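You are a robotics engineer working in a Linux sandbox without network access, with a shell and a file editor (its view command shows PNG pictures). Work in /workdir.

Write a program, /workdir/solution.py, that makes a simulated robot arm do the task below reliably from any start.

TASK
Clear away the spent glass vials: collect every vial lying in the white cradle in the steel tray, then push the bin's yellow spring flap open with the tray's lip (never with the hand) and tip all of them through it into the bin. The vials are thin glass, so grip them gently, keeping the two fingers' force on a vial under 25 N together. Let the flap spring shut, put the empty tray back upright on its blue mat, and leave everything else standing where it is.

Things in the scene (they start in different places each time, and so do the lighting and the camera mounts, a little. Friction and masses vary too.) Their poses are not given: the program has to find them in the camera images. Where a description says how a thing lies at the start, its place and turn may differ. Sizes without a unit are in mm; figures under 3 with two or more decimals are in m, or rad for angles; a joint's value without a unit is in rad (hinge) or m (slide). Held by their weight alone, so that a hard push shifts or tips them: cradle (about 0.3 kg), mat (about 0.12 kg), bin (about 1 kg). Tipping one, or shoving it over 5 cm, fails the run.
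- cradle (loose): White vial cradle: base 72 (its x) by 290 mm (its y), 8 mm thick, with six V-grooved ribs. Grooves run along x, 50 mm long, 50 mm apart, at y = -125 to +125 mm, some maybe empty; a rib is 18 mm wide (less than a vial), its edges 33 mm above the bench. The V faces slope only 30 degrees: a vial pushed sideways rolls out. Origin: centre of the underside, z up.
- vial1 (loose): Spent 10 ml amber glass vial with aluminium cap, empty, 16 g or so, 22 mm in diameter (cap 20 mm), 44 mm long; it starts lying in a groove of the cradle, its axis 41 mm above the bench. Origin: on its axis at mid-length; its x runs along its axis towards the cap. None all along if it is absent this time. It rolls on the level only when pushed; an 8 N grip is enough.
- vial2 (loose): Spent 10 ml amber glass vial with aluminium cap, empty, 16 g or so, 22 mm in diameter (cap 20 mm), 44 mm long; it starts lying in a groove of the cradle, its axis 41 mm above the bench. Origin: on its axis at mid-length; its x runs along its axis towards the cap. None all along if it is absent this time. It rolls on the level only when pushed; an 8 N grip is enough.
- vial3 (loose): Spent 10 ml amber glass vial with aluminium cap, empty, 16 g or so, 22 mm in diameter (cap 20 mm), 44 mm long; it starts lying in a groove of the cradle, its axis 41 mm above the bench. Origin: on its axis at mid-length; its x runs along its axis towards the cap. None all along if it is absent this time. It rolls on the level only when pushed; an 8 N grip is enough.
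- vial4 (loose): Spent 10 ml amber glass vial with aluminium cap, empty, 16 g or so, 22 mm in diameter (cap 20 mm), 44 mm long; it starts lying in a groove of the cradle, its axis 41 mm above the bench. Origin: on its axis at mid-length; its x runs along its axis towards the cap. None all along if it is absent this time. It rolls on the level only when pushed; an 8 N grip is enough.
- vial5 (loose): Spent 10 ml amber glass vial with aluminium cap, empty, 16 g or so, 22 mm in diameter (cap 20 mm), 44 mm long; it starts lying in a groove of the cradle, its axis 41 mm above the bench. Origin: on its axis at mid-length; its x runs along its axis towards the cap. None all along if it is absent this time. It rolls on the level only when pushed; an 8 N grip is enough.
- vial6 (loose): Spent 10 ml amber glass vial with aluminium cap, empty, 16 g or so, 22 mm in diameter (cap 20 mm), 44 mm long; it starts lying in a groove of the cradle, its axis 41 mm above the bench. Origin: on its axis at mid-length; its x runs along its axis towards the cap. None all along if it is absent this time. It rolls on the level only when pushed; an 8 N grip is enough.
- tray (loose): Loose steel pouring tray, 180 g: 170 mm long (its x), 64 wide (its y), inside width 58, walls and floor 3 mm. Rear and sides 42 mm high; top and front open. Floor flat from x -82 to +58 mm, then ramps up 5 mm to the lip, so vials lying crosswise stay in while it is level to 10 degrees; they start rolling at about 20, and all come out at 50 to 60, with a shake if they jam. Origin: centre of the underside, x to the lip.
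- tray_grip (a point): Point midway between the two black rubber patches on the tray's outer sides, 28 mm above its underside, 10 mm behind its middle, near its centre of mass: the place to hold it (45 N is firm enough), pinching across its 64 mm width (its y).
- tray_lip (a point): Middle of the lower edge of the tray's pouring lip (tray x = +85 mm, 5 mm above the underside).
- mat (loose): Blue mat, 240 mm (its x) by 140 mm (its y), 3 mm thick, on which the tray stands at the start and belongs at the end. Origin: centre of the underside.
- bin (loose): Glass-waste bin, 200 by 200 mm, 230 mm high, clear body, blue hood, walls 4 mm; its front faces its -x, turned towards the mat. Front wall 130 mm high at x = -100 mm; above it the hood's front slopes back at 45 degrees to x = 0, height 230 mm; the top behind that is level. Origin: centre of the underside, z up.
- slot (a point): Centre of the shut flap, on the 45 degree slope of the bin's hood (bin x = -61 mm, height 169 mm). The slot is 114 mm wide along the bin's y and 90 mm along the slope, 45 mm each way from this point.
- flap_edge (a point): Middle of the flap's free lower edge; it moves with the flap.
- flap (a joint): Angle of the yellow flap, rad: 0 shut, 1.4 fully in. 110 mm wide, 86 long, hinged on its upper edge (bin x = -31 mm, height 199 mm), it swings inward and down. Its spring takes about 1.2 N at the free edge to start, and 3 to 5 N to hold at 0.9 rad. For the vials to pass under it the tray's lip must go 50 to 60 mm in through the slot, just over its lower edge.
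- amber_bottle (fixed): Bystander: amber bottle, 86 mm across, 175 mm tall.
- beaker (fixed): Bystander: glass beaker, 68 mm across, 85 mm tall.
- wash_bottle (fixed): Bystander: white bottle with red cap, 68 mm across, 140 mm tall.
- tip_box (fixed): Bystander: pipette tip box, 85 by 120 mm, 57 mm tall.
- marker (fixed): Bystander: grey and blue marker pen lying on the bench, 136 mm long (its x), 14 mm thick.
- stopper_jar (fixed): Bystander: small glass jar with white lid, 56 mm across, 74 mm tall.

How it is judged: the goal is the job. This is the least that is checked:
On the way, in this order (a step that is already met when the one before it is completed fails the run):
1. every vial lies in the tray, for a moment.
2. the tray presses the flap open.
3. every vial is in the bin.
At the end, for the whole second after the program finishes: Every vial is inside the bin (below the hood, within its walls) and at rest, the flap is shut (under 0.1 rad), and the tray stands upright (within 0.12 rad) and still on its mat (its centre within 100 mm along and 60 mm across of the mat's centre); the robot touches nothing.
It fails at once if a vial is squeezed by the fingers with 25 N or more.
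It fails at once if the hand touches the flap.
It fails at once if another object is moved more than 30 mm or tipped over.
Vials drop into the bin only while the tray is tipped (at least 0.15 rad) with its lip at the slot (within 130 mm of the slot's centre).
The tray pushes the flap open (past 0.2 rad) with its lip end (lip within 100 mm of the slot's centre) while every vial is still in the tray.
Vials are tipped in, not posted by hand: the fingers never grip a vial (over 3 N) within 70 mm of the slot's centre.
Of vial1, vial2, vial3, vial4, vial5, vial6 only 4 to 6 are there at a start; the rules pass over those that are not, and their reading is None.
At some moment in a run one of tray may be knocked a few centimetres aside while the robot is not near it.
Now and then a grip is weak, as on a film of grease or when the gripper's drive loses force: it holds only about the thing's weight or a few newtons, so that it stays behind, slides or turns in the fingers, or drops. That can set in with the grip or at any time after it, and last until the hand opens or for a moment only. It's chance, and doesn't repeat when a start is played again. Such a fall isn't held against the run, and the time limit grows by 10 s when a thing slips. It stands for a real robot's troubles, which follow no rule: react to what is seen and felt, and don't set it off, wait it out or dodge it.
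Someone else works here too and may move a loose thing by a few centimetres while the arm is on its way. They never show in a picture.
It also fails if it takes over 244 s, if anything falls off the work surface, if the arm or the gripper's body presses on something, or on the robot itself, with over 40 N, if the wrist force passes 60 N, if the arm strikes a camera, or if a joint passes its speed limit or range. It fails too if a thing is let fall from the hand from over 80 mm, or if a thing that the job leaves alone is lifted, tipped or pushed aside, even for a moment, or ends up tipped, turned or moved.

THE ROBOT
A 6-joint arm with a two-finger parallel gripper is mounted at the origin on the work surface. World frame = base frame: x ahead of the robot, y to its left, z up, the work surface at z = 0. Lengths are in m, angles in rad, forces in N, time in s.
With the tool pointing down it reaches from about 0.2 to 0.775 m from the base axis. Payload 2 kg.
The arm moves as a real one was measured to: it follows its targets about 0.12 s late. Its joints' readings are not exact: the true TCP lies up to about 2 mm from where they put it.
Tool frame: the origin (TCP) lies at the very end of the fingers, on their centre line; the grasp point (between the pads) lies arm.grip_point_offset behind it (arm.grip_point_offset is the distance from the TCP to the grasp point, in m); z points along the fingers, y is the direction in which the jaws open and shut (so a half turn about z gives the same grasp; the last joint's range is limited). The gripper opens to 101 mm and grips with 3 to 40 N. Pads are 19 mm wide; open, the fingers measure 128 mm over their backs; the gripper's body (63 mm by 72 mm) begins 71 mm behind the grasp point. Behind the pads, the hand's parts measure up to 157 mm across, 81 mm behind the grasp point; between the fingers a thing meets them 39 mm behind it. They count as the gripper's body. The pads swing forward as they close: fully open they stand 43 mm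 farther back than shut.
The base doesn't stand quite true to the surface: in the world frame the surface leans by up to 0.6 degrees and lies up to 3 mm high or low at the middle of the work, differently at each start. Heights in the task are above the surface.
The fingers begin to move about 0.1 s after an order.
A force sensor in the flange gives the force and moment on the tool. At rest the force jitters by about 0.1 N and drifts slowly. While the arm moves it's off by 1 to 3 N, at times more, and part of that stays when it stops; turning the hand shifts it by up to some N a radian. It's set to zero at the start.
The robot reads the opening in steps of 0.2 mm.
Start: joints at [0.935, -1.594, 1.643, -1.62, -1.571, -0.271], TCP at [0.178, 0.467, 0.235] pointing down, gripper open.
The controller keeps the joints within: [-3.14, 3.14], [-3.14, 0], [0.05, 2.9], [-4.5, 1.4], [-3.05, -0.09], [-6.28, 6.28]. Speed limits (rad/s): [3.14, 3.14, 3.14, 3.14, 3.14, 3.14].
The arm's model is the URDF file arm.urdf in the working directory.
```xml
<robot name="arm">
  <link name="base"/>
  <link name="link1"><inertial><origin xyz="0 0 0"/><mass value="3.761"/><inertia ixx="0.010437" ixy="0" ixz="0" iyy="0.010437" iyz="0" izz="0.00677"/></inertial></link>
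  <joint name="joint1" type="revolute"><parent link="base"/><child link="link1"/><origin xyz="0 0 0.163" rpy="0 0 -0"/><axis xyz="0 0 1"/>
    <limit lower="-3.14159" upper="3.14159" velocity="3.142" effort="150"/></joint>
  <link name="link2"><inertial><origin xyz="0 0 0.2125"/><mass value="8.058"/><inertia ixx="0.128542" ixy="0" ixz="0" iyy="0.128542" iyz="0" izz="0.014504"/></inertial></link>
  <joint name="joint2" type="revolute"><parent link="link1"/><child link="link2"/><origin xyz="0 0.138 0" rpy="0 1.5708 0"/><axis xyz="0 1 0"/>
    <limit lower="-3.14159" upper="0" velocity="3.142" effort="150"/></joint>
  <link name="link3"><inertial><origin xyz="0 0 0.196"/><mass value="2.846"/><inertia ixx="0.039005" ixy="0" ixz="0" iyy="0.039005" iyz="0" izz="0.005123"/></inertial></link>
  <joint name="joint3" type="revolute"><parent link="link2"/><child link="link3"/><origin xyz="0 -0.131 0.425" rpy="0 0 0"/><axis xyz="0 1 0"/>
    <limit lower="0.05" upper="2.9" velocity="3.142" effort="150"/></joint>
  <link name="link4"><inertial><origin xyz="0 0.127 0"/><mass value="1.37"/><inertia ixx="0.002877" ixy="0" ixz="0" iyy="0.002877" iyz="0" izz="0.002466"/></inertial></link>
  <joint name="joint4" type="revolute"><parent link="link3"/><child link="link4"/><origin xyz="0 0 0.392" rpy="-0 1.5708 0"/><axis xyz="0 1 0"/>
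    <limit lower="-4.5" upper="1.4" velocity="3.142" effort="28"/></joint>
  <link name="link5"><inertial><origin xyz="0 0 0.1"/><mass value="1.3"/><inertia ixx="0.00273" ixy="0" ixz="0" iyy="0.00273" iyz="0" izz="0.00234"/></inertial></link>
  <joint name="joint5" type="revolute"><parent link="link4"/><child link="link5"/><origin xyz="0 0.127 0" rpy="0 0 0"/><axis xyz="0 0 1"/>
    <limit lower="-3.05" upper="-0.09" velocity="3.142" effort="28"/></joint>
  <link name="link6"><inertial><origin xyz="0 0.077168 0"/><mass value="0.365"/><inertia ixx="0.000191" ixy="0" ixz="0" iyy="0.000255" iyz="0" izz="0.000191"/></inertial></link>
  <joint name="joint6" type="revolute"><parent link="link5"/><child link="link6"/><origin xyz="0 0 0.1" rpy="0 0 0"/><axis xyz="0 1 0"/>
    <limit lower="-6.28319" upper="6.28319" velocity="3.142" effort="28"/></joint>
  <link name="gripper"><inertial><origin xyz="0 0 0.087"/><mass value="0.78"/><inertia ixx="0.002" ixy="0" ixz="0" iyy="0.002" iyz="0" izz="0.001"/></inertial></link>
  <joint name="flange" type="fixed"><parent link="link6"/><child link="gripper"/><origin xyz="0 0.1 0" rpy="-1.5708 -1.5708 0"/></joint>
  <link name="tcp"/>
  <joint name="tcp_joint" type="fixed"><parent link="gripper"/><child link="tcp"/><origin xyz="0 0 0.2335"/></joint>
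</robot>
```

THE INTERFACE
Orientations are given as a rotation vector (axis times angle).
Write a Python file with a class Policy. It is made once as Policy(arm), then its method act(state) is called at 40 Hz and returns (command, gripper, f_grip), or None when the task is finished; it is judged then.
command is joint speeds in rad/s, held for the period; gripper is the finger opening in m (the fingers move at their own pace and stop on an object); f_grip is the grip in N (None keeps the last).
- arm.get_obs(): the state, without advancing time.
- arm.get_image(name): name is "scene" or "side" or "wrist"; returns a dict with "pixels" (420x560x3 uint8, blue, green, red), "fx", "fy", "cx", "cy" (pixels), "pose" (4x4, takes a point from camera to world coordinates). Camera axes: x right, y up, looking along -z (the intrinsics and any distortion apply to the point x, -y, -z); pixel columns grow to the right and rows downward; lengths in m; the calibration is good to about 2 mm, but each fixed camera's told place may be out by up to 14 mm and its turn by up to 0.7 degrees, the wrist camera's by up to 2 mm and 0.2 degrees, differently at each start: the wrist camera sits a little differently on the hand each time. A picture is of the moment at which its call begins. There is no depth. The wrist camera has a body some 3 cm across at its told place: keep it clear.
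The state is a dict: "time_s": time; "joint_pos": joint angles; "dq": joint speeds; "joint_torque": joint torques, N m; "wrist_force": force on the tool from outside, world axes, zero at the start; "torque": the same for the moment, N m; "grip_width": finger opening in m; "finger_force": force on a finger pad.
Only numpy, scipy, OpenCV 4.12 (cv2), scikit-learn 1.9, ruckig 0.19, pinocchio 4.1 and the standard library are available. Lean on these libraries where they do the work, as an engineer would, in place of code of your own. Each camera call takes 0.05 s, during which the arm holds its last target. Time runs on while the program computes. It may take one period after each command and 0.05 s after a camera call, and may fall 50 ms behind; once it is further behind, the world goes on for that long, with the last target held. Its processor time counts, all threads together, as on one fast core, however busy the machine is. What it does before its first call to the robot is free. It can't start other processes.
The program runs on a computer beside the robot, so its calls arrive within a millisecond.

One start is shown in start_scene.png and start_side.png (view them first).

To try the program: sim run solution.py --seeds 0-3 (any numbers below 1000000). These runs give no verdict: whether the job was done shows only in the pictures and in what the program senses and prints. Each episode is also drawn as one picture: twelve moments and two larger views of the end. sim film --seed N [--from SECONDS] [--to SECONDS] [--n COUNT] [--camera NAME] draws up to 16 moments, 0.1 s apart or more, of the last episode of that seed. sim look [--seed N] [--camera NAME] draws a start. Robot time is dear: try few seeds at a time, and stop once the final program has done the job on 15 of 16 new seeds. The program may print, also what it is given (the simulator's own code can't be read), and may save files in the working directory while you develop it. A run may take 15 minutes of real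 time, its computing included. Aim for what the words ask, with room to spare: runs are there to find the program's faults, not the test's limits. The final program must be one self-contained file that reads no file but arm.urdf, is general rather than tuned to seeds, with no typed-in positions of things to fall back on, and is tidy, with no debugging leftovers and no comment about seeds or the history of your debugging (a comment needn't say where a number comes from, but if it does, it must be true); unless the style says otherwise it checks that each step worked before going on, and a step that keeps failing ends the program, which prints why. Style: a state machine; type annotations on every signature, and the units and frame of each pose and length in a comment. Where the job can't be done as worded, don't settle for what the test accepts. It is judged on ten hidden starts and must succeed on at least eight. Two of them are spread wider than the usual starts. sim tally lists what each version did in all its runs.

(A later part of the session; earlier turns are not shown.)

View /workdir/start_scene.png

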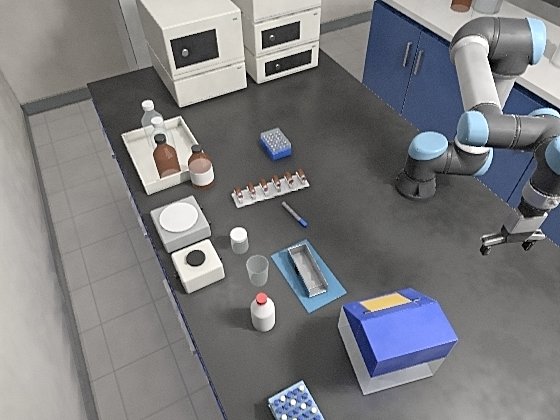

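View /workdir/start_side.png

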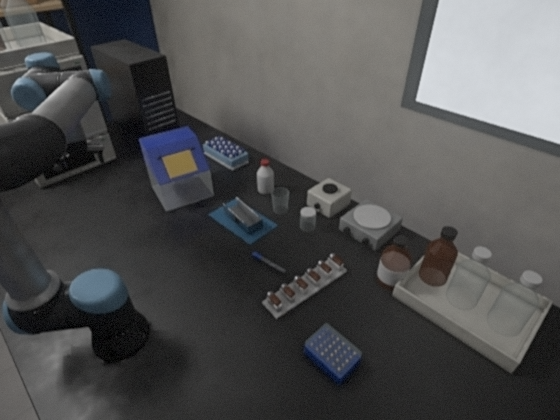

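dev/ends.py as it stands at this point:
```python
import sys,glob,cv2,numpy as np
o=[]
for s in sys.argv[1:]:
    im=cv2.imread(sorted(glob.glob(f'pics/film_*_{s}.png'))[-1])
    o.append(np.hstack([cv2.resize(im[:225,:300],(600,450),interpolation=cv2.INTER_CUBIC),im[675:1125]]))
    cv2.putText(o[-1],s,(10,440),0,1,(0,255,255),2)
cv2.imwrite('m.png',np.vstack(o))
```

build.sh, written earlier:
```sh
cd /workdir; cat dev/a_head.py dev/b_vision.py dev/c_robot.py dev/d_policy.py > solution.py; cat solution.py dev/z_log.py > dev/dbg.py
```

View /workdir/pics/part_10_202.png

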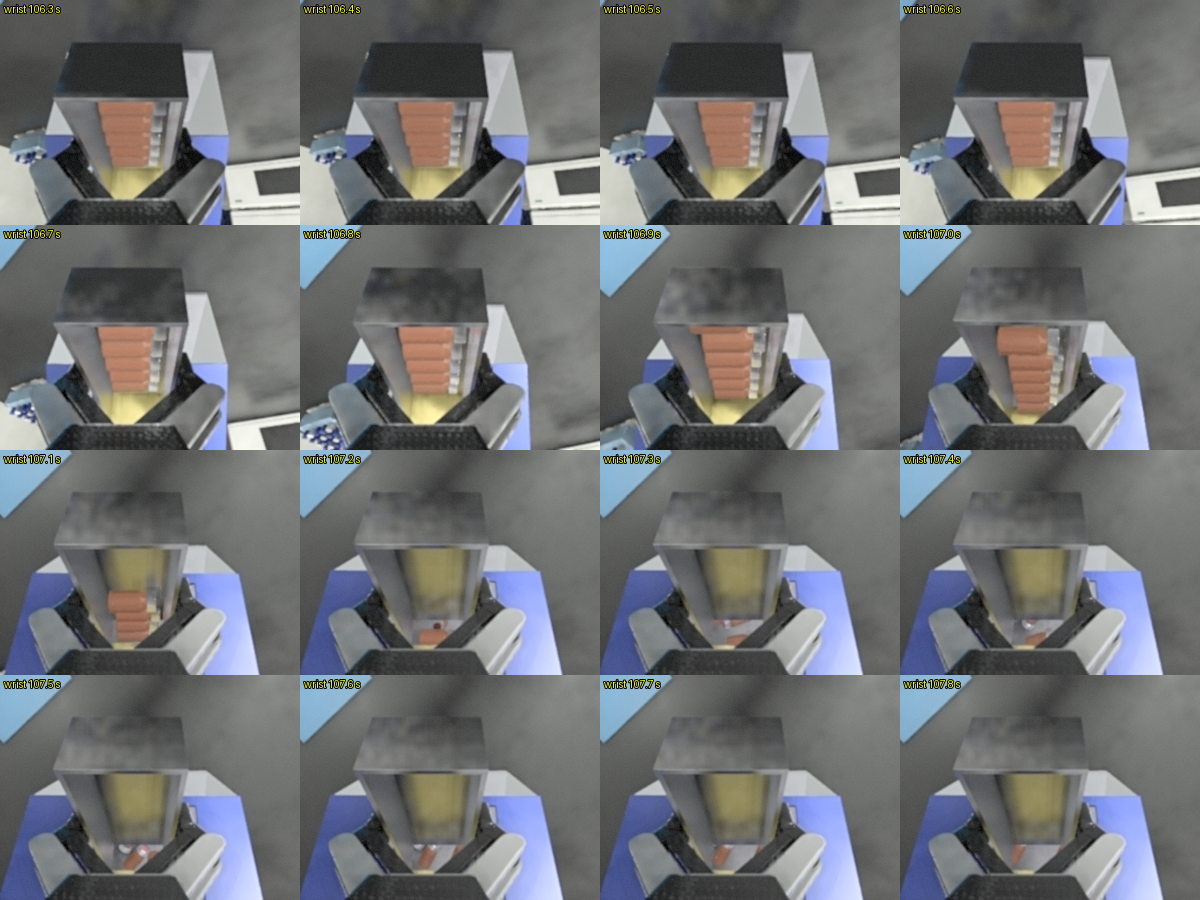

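```bash
cd /workdir && cp dev/keep/[a-d]_*.py dev/ && sh dev/build.sh && cmp solution.py dev/keep/v18.py && sim run solution.py --seeds 208-211; python3 dev/ends.py 208 209 210 211
```

View /workdir/m.png

```text
seed 208: ran (127.13 s, 0.88 s of it while the program computed)
  peaks (forces smoothed over 0.04 s; joint_speed as a share of its limit): {'wrist_N': 11.65, 'joint_speed': 0.72}; upsets: ['tray knocked at 37.9 s']
  printed:
    [  5.9 s] 6 vials loose, 0 in the tray, 0 poured
    [ 92.5 s] 0 vials loose, 6 in the tray, 0 poured
    [123.6 s] 0 vials loose, 0 in the tray, 6 poured
    [125.7 s] finished: all 6 vials poured, the flap is shut, the tray is on its mat
seed 209: ran (121.17 s, 0.77 s of it while the program computed)
  peaks (forces smoothed over 0.04 s; joint_speed as a share of its limit): {'wrist_N': 9.15, 'joint_speed': 0.75}
  printed:
    [  6.0 s] 6 vials loose, 0 in the tray, 0 poured
    [ 90.8 s] 0 vials loose, 6 in the tray, 0 poured
    [117.8 s] 0 vials loose, 0 in the tray, 6 poured
    [119.8 s] finished: all 6 vials poured, the flap is shut, the tray is on its mat
seed 210: ran (174.53 s, 1.08 s of it while the program computed)
  peaks (forces smoothed over 0.04 s; joint_speed as a share of its limit): {'wrist_N': 16.21, 'joint_speed': 0.72}; upsets: ['tray knocked at 20.3 s', 'bin was moved 23 mm at 79.6 s']
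  printed:
    [  6.0 s] 4 vials loose, 0 in the tray, 0 poured
    [ 66.2 s] 0 vials loose, 4 in the tray, 0 poured
    [ 83.0 s] POUR failed: the tray has shifted in the fingers
    [ 97.8 s] 2 vials loose, 3 in the tray, 0 poured
    [109.0 s] PICK_VIAL failed: the fingers met something beside the vial
    [116.0 s] 1 vials loose, 3 in the tray, 0 poured
    [143.8 s] 0 vials loose, 4 in the tray, 0 poured
    [171.3 s] 0 vials loose, 0 in the tray, 4 poured
    [173.1 s] finished: all 4 vials poured, the flap is shut, the tray is on its mat
seed 211: ran (138.87 s, 0.7 s of it while the program computed)
  peaks (forces smoothed over 0.04 s; joint_speed as a share of its limit): {'wrist_N': 10.72, 'joint_speed': 0.72}; upsets: ['tray knocked at 17.6 s', 'bin was moved 22 mm at 118.1 s']
  printed:
    [  5.8 s] 6 vials loose, 0 in the tray, 0 poured
    [ 12.2 s] PICK_VIAL failed: the grip has gone weak
    [ 19.8 s] 6 vials loose, 0 in the tray, 0 poured
    [107.2 s] 0 vials loose, 6 in the tray, 0 poured
    [135.3 s] 0 vials loose, 0 in the tray, 6 poured
    [137.5 s] finished: all 6 vials poured, the flap is shut, the tray is on its mat
seed 208 drawn, picture: /workdir/pics/film_54_208.png
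seed 209 drawn, picture: /workdir/pics/film_54_209.png
seed 210 drawn, picture: /workdir/pics/film_54_210.png
seed 211 drawn, picture: /workdir/pics/film_54_211.png
4 run
```

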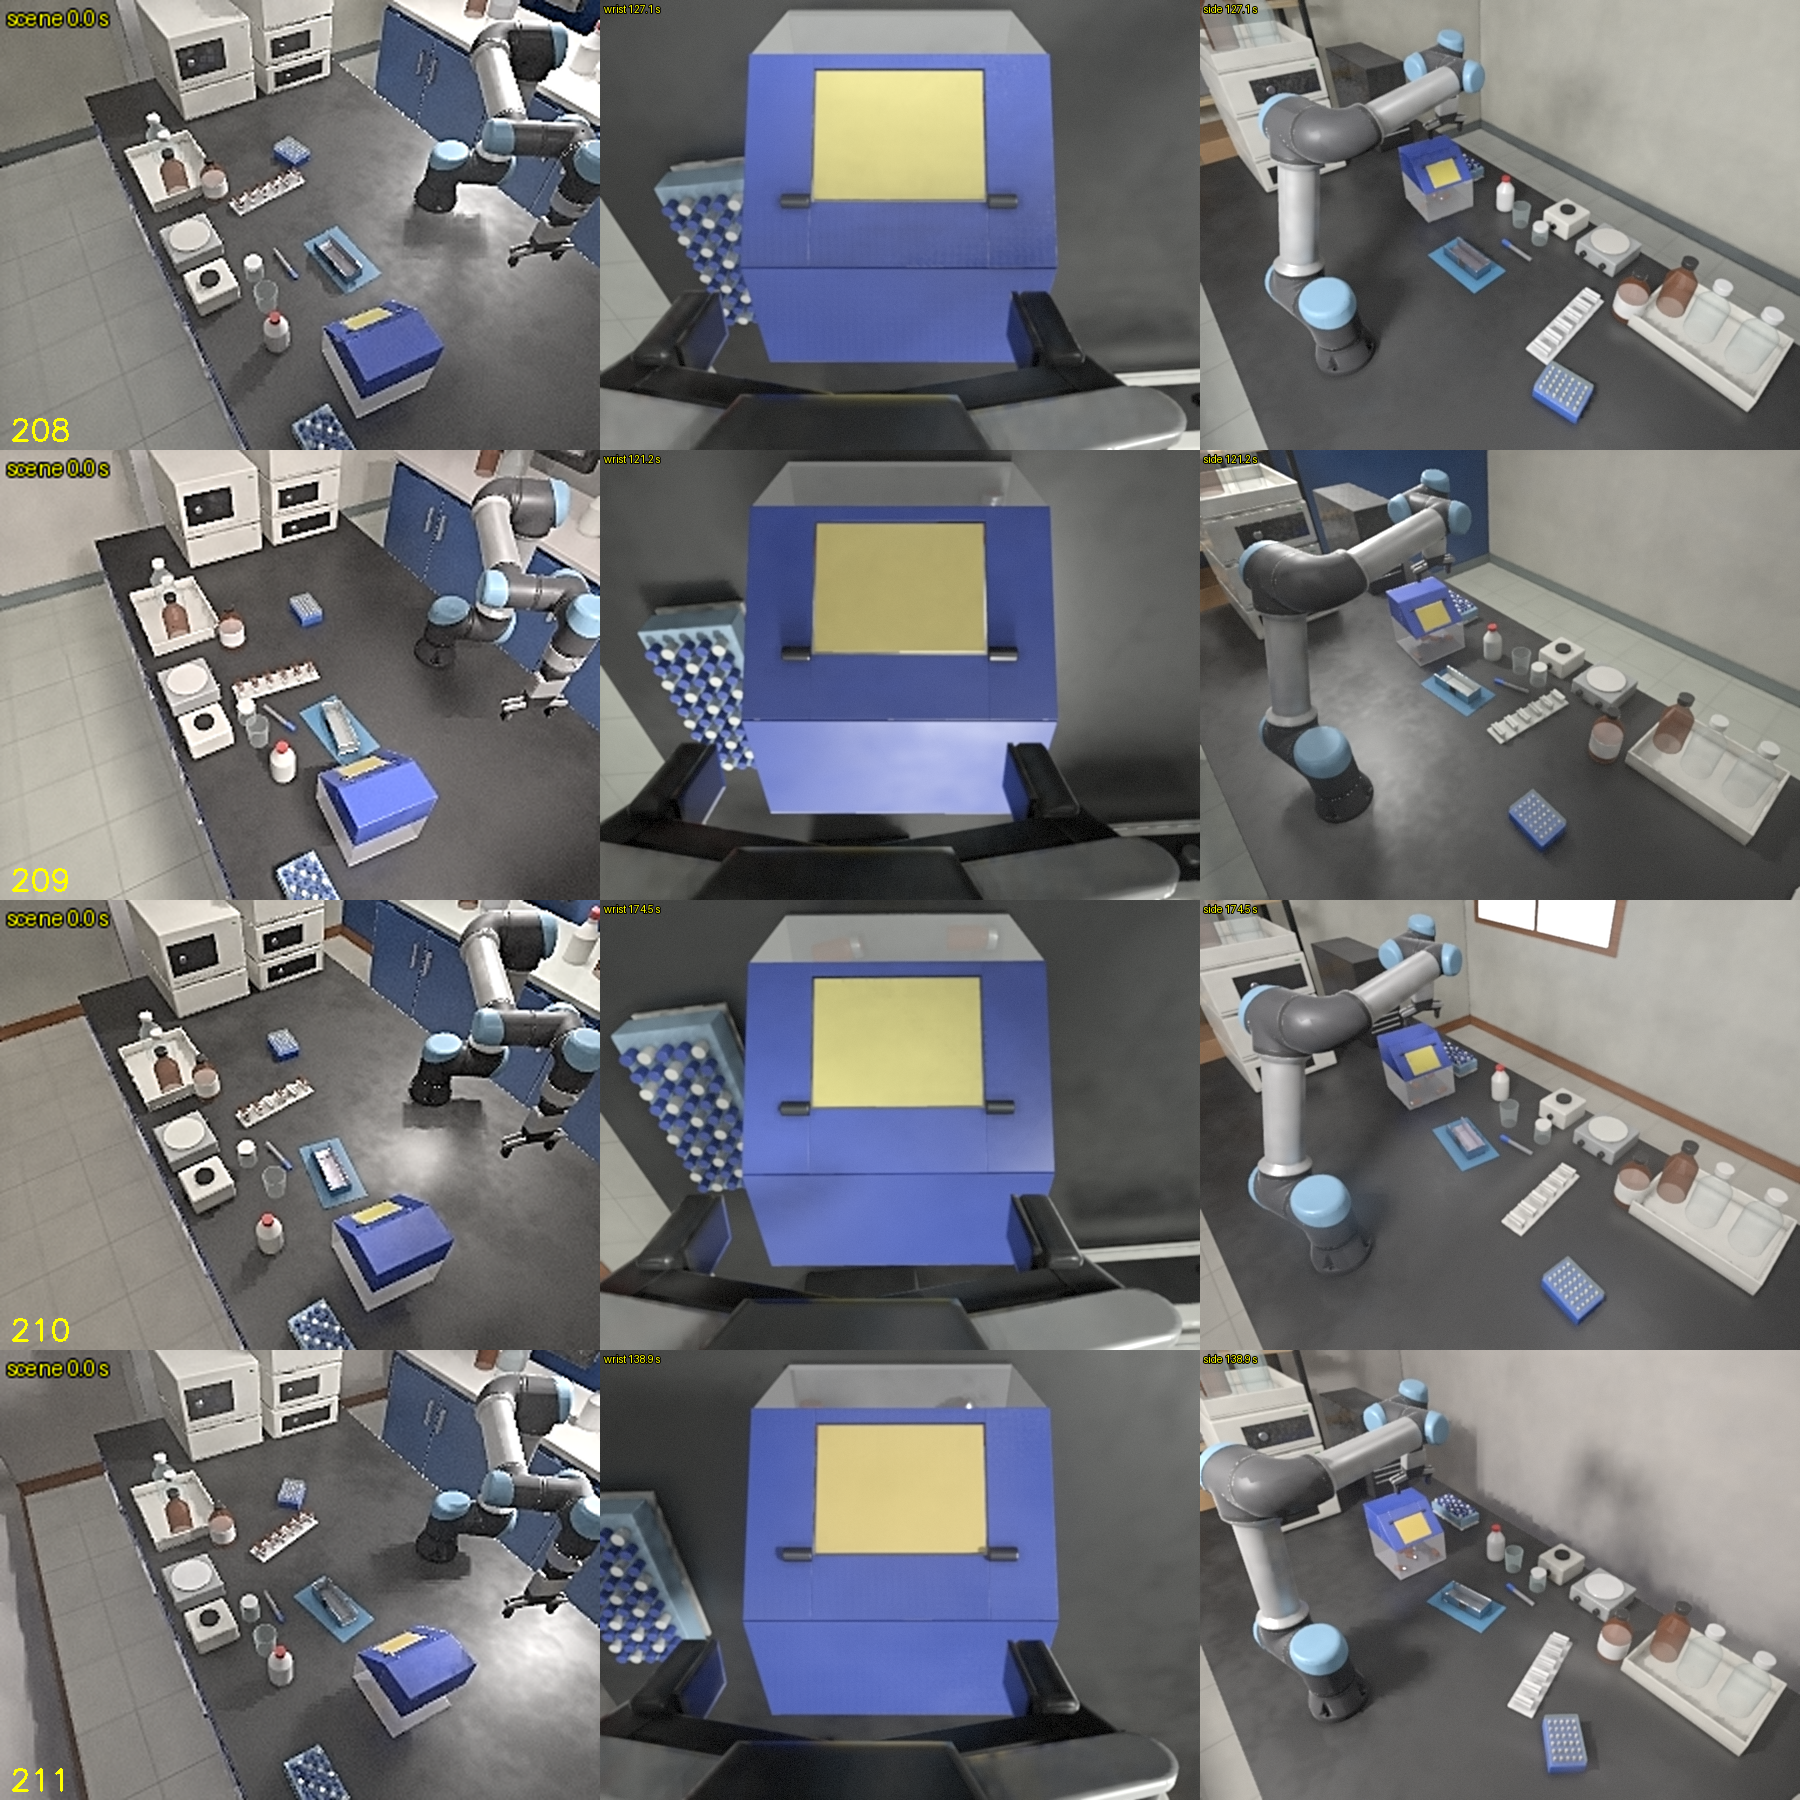

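```bash
cd /workdir && sim film --seed 210 --from 78.6 --to 86.1 --n 16 --camera wrist; sim film --seed 210 --from 78.6 --to 86.1 --n 16 --camera scene; ls pics/part_*_210.png
```

```text
picture: /workdir/pics/part_11_210.png
picture: /workdir/pics/part_12_210.png
pics/part_11_210.png
pics/part_12_210.png
```

View /workdir/pics/part_11_210.png

View /workdir/pics/part_12_210.png

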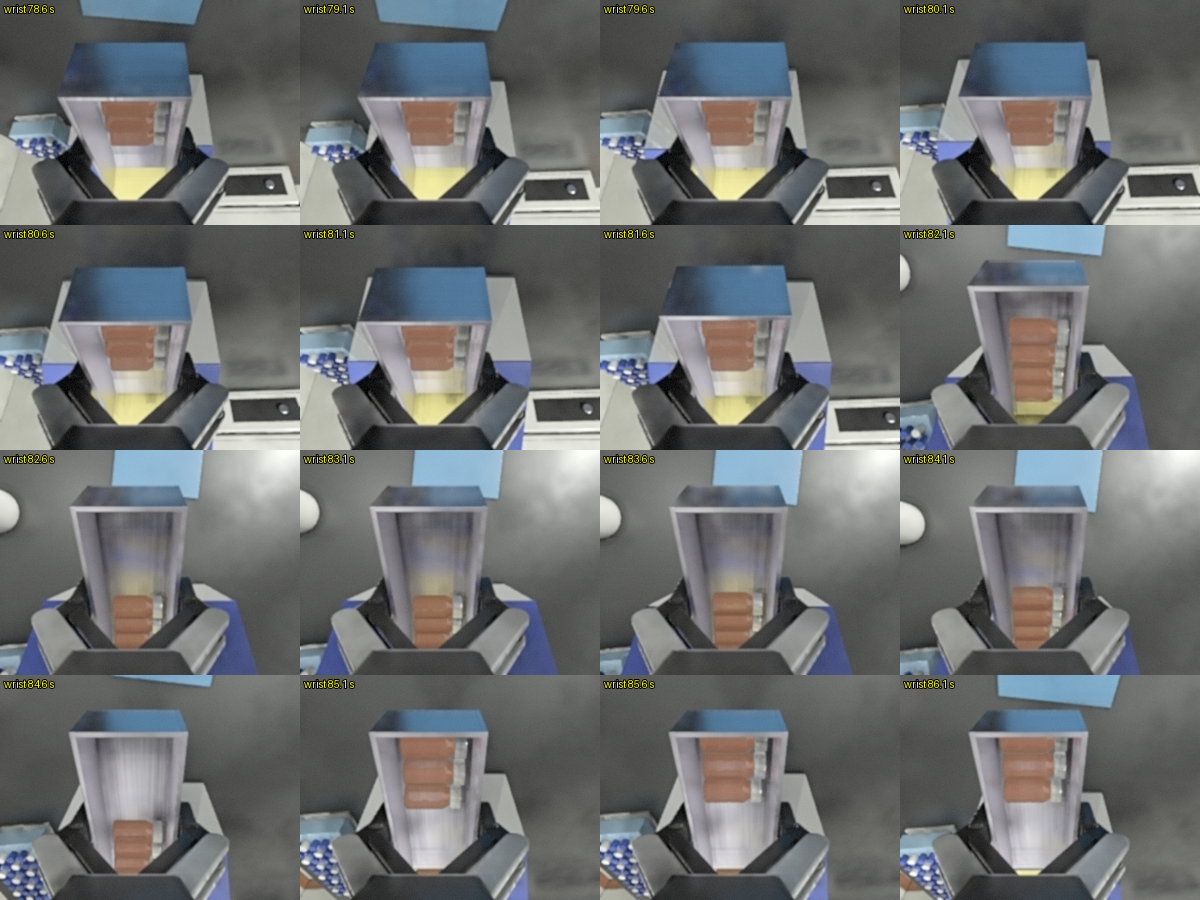

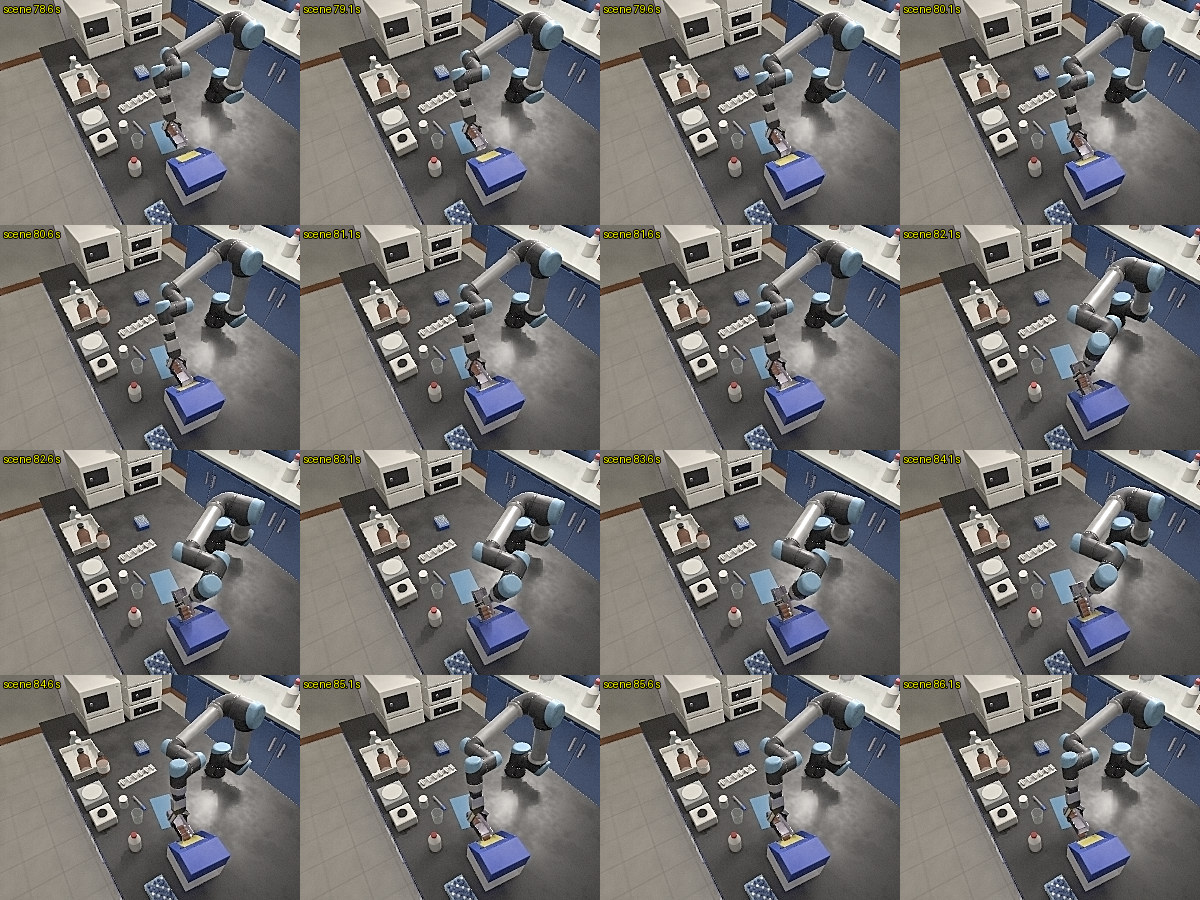

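```bash
cd /workdir && (cat dev/dbg.py dev/inj6.py) > dev/dbgp.py; sim run dev/dbgp.py --seeds 210 | grep -v "drawn"; sed -n '/== open_flap/,$p' $(ls -t data/*.txt | head -1) | awk '!/track_tray/ || !s[$2]++' | head -40
```

```text
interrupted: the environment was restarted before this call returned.
```

Call bash:
```json
{"restart": true}
```

```bash
cd /workdir && cmp solution.py dev/keep/v18.py && echo same; pgrep -af "sim " ; timeout 30 sim tally | tail -6; ls -lt data | head -4
```

```text
same
version 17, dev/dbge.py: 2 runs, on seeds 2,10; peak wrist force 11 N, highest fall 94 mm, largest shift of a thing to be left alone 0 mm
version 18, solution.py as it stands: 12 runs, on seeds 200-211; peak wrist force 16 N, highest fall 112 mm, largest shift of a thing to be left alone 0 mm
version 19, dev/dbgf.py: 1 runs, on seeds 207; peak wrist force 2 N, highest fall 0 mm, largest shift of a thing to be left alone 0 mm
version 20, dev/dbgp.py: 1 runs, on seeds 202; peak wrist force 11 N, highest fall 82 mm, largest shift of a thing to be left alone 0 mm
version 21, dev/dbgp.py: 1 runs, on seeds 203; peak wrist force 9 N, highest fall 86 mm, largest shift of a thing to be left alone 0 mm
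version 22, dev/dbgp.py: 1 runs, on seeds 210; peak wrist force 2 N, highest fall 0 mm, largest shift of a thing to be left alone 0 mm
total 1174984
-rw-r--r-- 1 agent agent 31451487 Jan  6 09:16 r_2472a.pkl
-rw-r--r-- 1 agent agent     4338 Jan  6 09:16 r_2472a.txt
-rw-r--r-- 1 agent agent 37832114 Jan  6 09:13 r_2444a.pkl
```

```bash
cd /workdir && timeout 560 sim run solution.py --seeds 212-215; timeout 20 python3 dev/ends.py 212 213 214 215; timeout 20 sim tally | grep "as it stands"
```

```text
seed 212: ran (148.37 s, 0.99 s of it while the program computed)
  peaks (forces smoothed over 0.04 s; joint_speed as a share of its limit): {'wrist_N': 11.16, 'joint_speed': 0.74}
  printed:
    [  5.6 s] 6 vials loose, 0 in the tray, 0 poured
    [ 76.0 s] PICK_VIAL failed: the grip has gone weak
    [ 83.1 s] 1 vials loose, 5 in the tray, 0 poured
    [101.9 s] 0 vials loose, 6 in the tray, 0 poured
    [108.9 s] GRASP_TRAY failed: the grip has gone weak
    [117.7 s] 0 vials loose, 6 in the tray, 0 poured
    [144.9 s] 0 vials loose, 0 in the tray, 6 poured
    [147.0 s] finished: all 6 vials poured, the flap is shut, the tray is on its mat
seed 213: ran (193.31 s, 2.78 s of it while the program computed)
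  peaks (forces smoothed over 0.04 s; joint_speed as a share of its limit): {'wrist_N': 41.52, 'joint_speed': 0.72}
  printed:
    [  5.9 s] 6 vials loose, 0 in the tray, 0 poured
    [ 91.5 s] 0 vials loose, 6 in the tray, 0 poured
    [104.4 s] OPEN_FLAP failed: the tray has shifted in the fingers
    [117.2 s] 0 vials loose, 6 in the tray, 0 poured
    [126.2 s] OPEN_FLAP failed: the hand was blocked at [0.536 0.1   0.14 ]
    [126.4 s] RETURN_TRAY failed: the hand was blocked at [0.542 0.098 0.14 ]
    [139.6 s] 0 vials loose, 6 in the tray, 0 poured
    [148.7 s] OPEN_FLAP failed: the hand was blocked at [0.541 0.103 0.14 ]
    [148.8 s] RETURN_TRAY failed: the hand was blocked at [0.55  0.101 0.14 ]
    [162.0 s] 0 vials loose, 6 in the tray, 0 poured
    [189.9 s] 0 vials loose, 0 in the tray, 6 poured
    [191.9 s] finished: all 6 vials poured, the flap is shut, the tray is on its mat
seed 214: ran (149.32 s, 1.55 s of it while the program computed)
  peaks (forces smoothed over 0.04 s; joint_speed as a share of its limit): {'wrist_N': 11.08, 'joint_speed': 0.73}; upsets: ['tray knocked at 19.7 s', 'bin was moved 24 mm at 81.2 s']
  printed:
    [  6.0 s] 6 vials loose, 0 in the tray, 0 poured
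    [ 64.4 s] PICK_VIAL failed: the grip has gone weak
    [ 71.8 s] 2 vials loose, 4 in the tray, 0 poured
    [104.5 s] 0 vials loose, 6 in the tray, 0 poured
    [106.5 s] MEASURE_BIN failed: no shut flap in sight
    [112.8 s] 0 vials loose, 6 in the tray, 0 poured
    [114.8 s] MEASURE_BIN failed: no shut flap in sight
    [121.1 s] 0 vials loose, 6 in the tray, 0 poured
    [123.1 s] MEASURE_BIN failed: no shut flap in sight
    [129.4 s] 0 vials loose, 6 in the tray, 0 poured
    [131.4 s] MEASURE_BIN failed: no shut flap in sight
    [137.7 s] 0 vials loose, 6 in the tray, 0 poured
    [139.7 s] MEASURE_BIN failed: no shut flap in sight
    [146.0 s] 0 vials loose, 6 in the tray, 0 poured
    [148.0 s] MEASURE_BIN failed: no shut flap in sight
    [148.0 s] giving up, as MEASURE_BIN keeps failing
seed 215: ran (142.34 s, 0.97 s of it while the program computed)
  peaks (forces smoothed over 0.04 s; joint_speed as a share of its limit): {'wrist_N': 8.62, 'joint_speed': 0.74}; upsets: ['tray knocked at 35.8 s', 'bin was moved 25 mm at 120.2 s']
  printed:
    [  6.0 s] 5 vials loose, 0 in the tray, 0 poured
    [ 52.3 s] PICK_VIAL failed: the grip has gone weak
    [ 59.5 s] 3 vials loose, 3 in the tray, 0 poured
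    [ 65.7 s] PICK_VIAL failed: the grip has gone weak
    [ 72.8 s] 3 vials loose, 3 in the tray, 0 poured
    [110.3 s] 0 vials loose, 5 in the tray, 0 poured
    [138.7 s] 0 vials loose, 0 in the tray, 5 poured
    [140.9 s] finished: all 5 vials poured, the flap is shut, the tray is on its mat
seed 212 drawn, picture: /workdir/pics/film_59_212.png
seed 213 drawn, picture: /workdir/pics/film_59_213.png
seed 214 drawn, picture: /workdir/pics/film_59_214.png
seed 215 drawn, picture: /workdir/pics/film_59_215.png
4 run
version 18, solution.py as it stands: 16 runs, on seeds 200-215; peak wrist force 42 N, highest fall 112 mm, largest shift of a thing to be left alone 0 mm
```

View /workdir/m.png

```bash
cd /workdir && timeout 45 sim film --seed 213 --from 124.6 --to 126.8 --n 6 --camera side && cp $(ls -t pics/part_*_213.png | head -1) m2.png
```

View /workdir/m2.png

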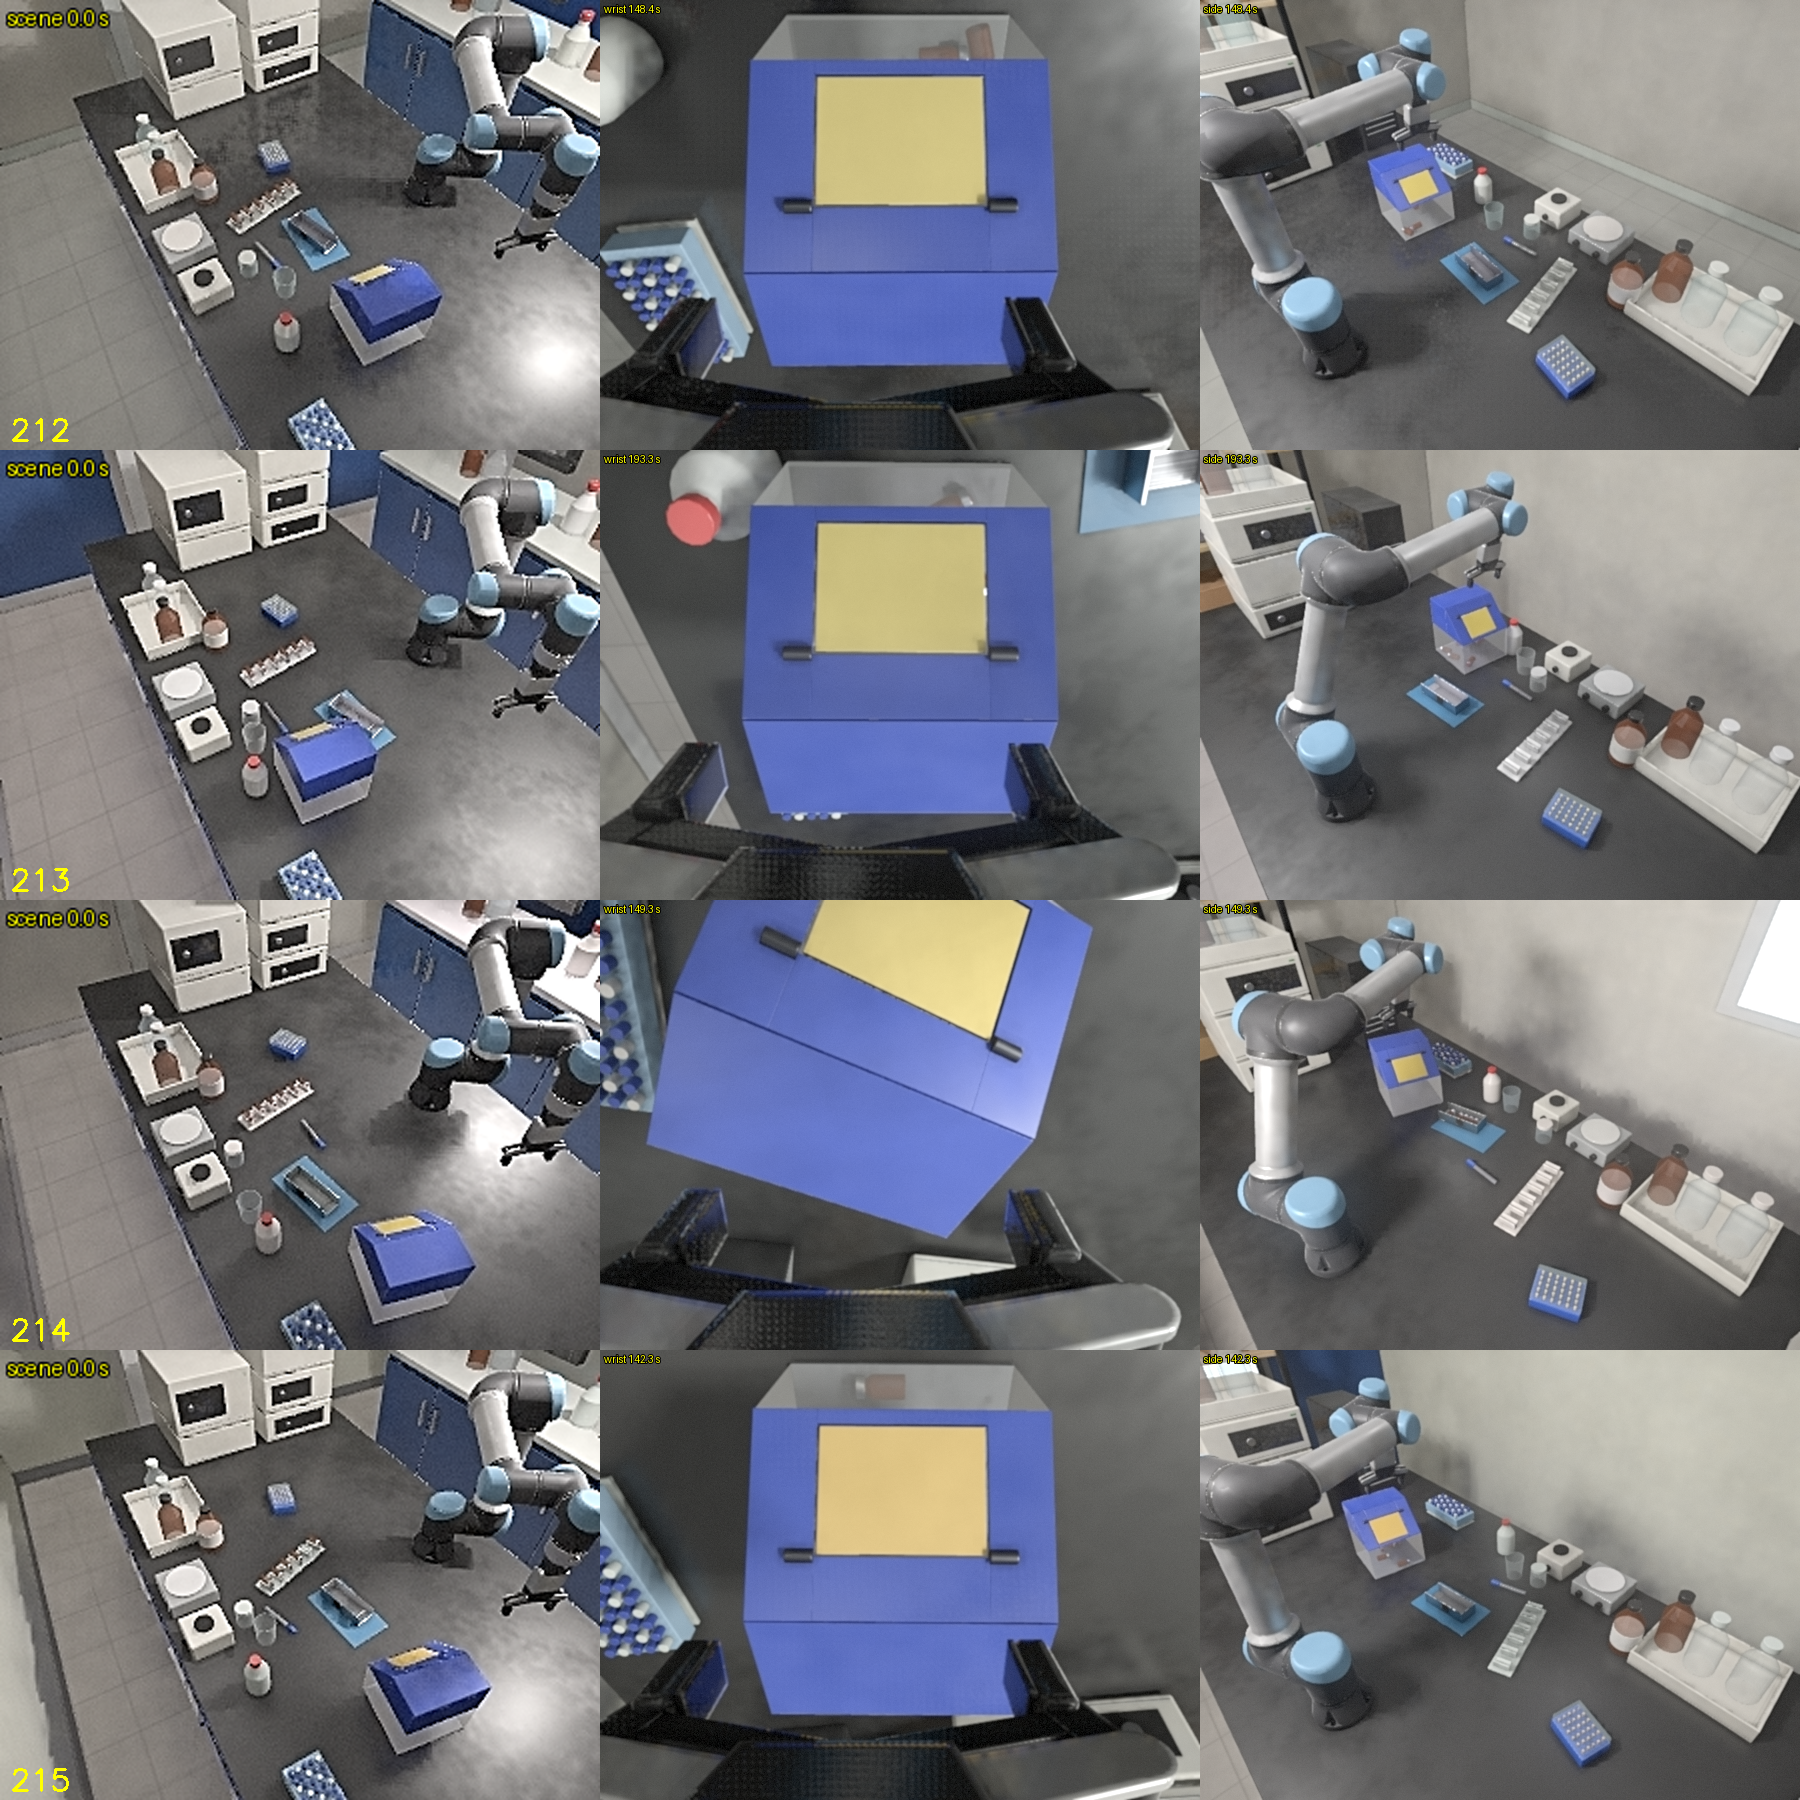

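```text
picture: /workdir/pics/part_13_213.png
```

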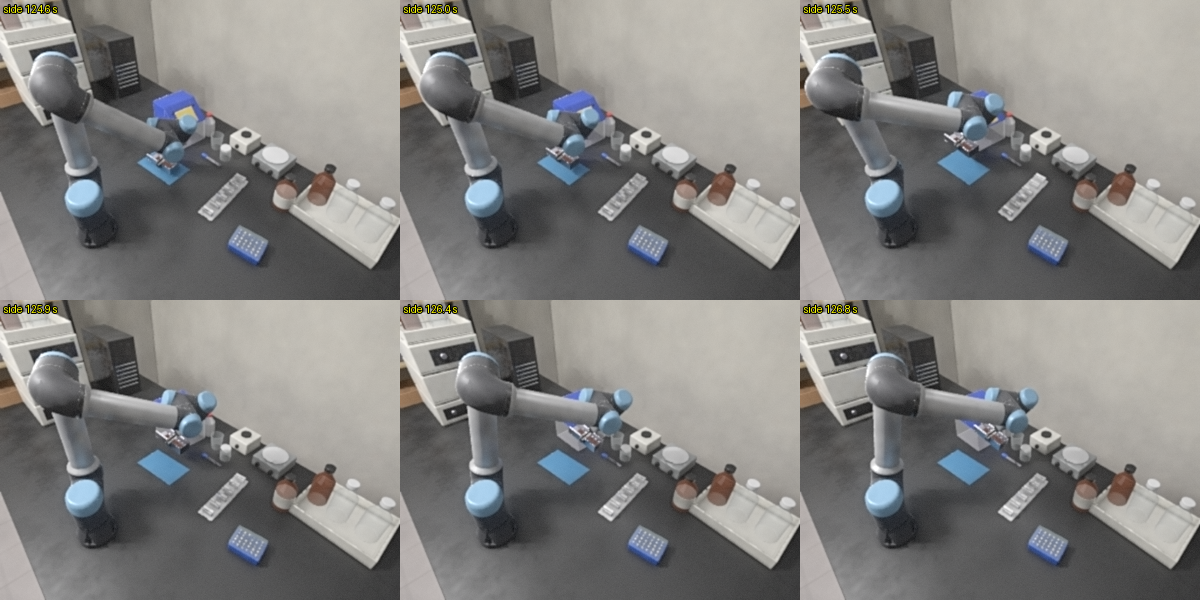

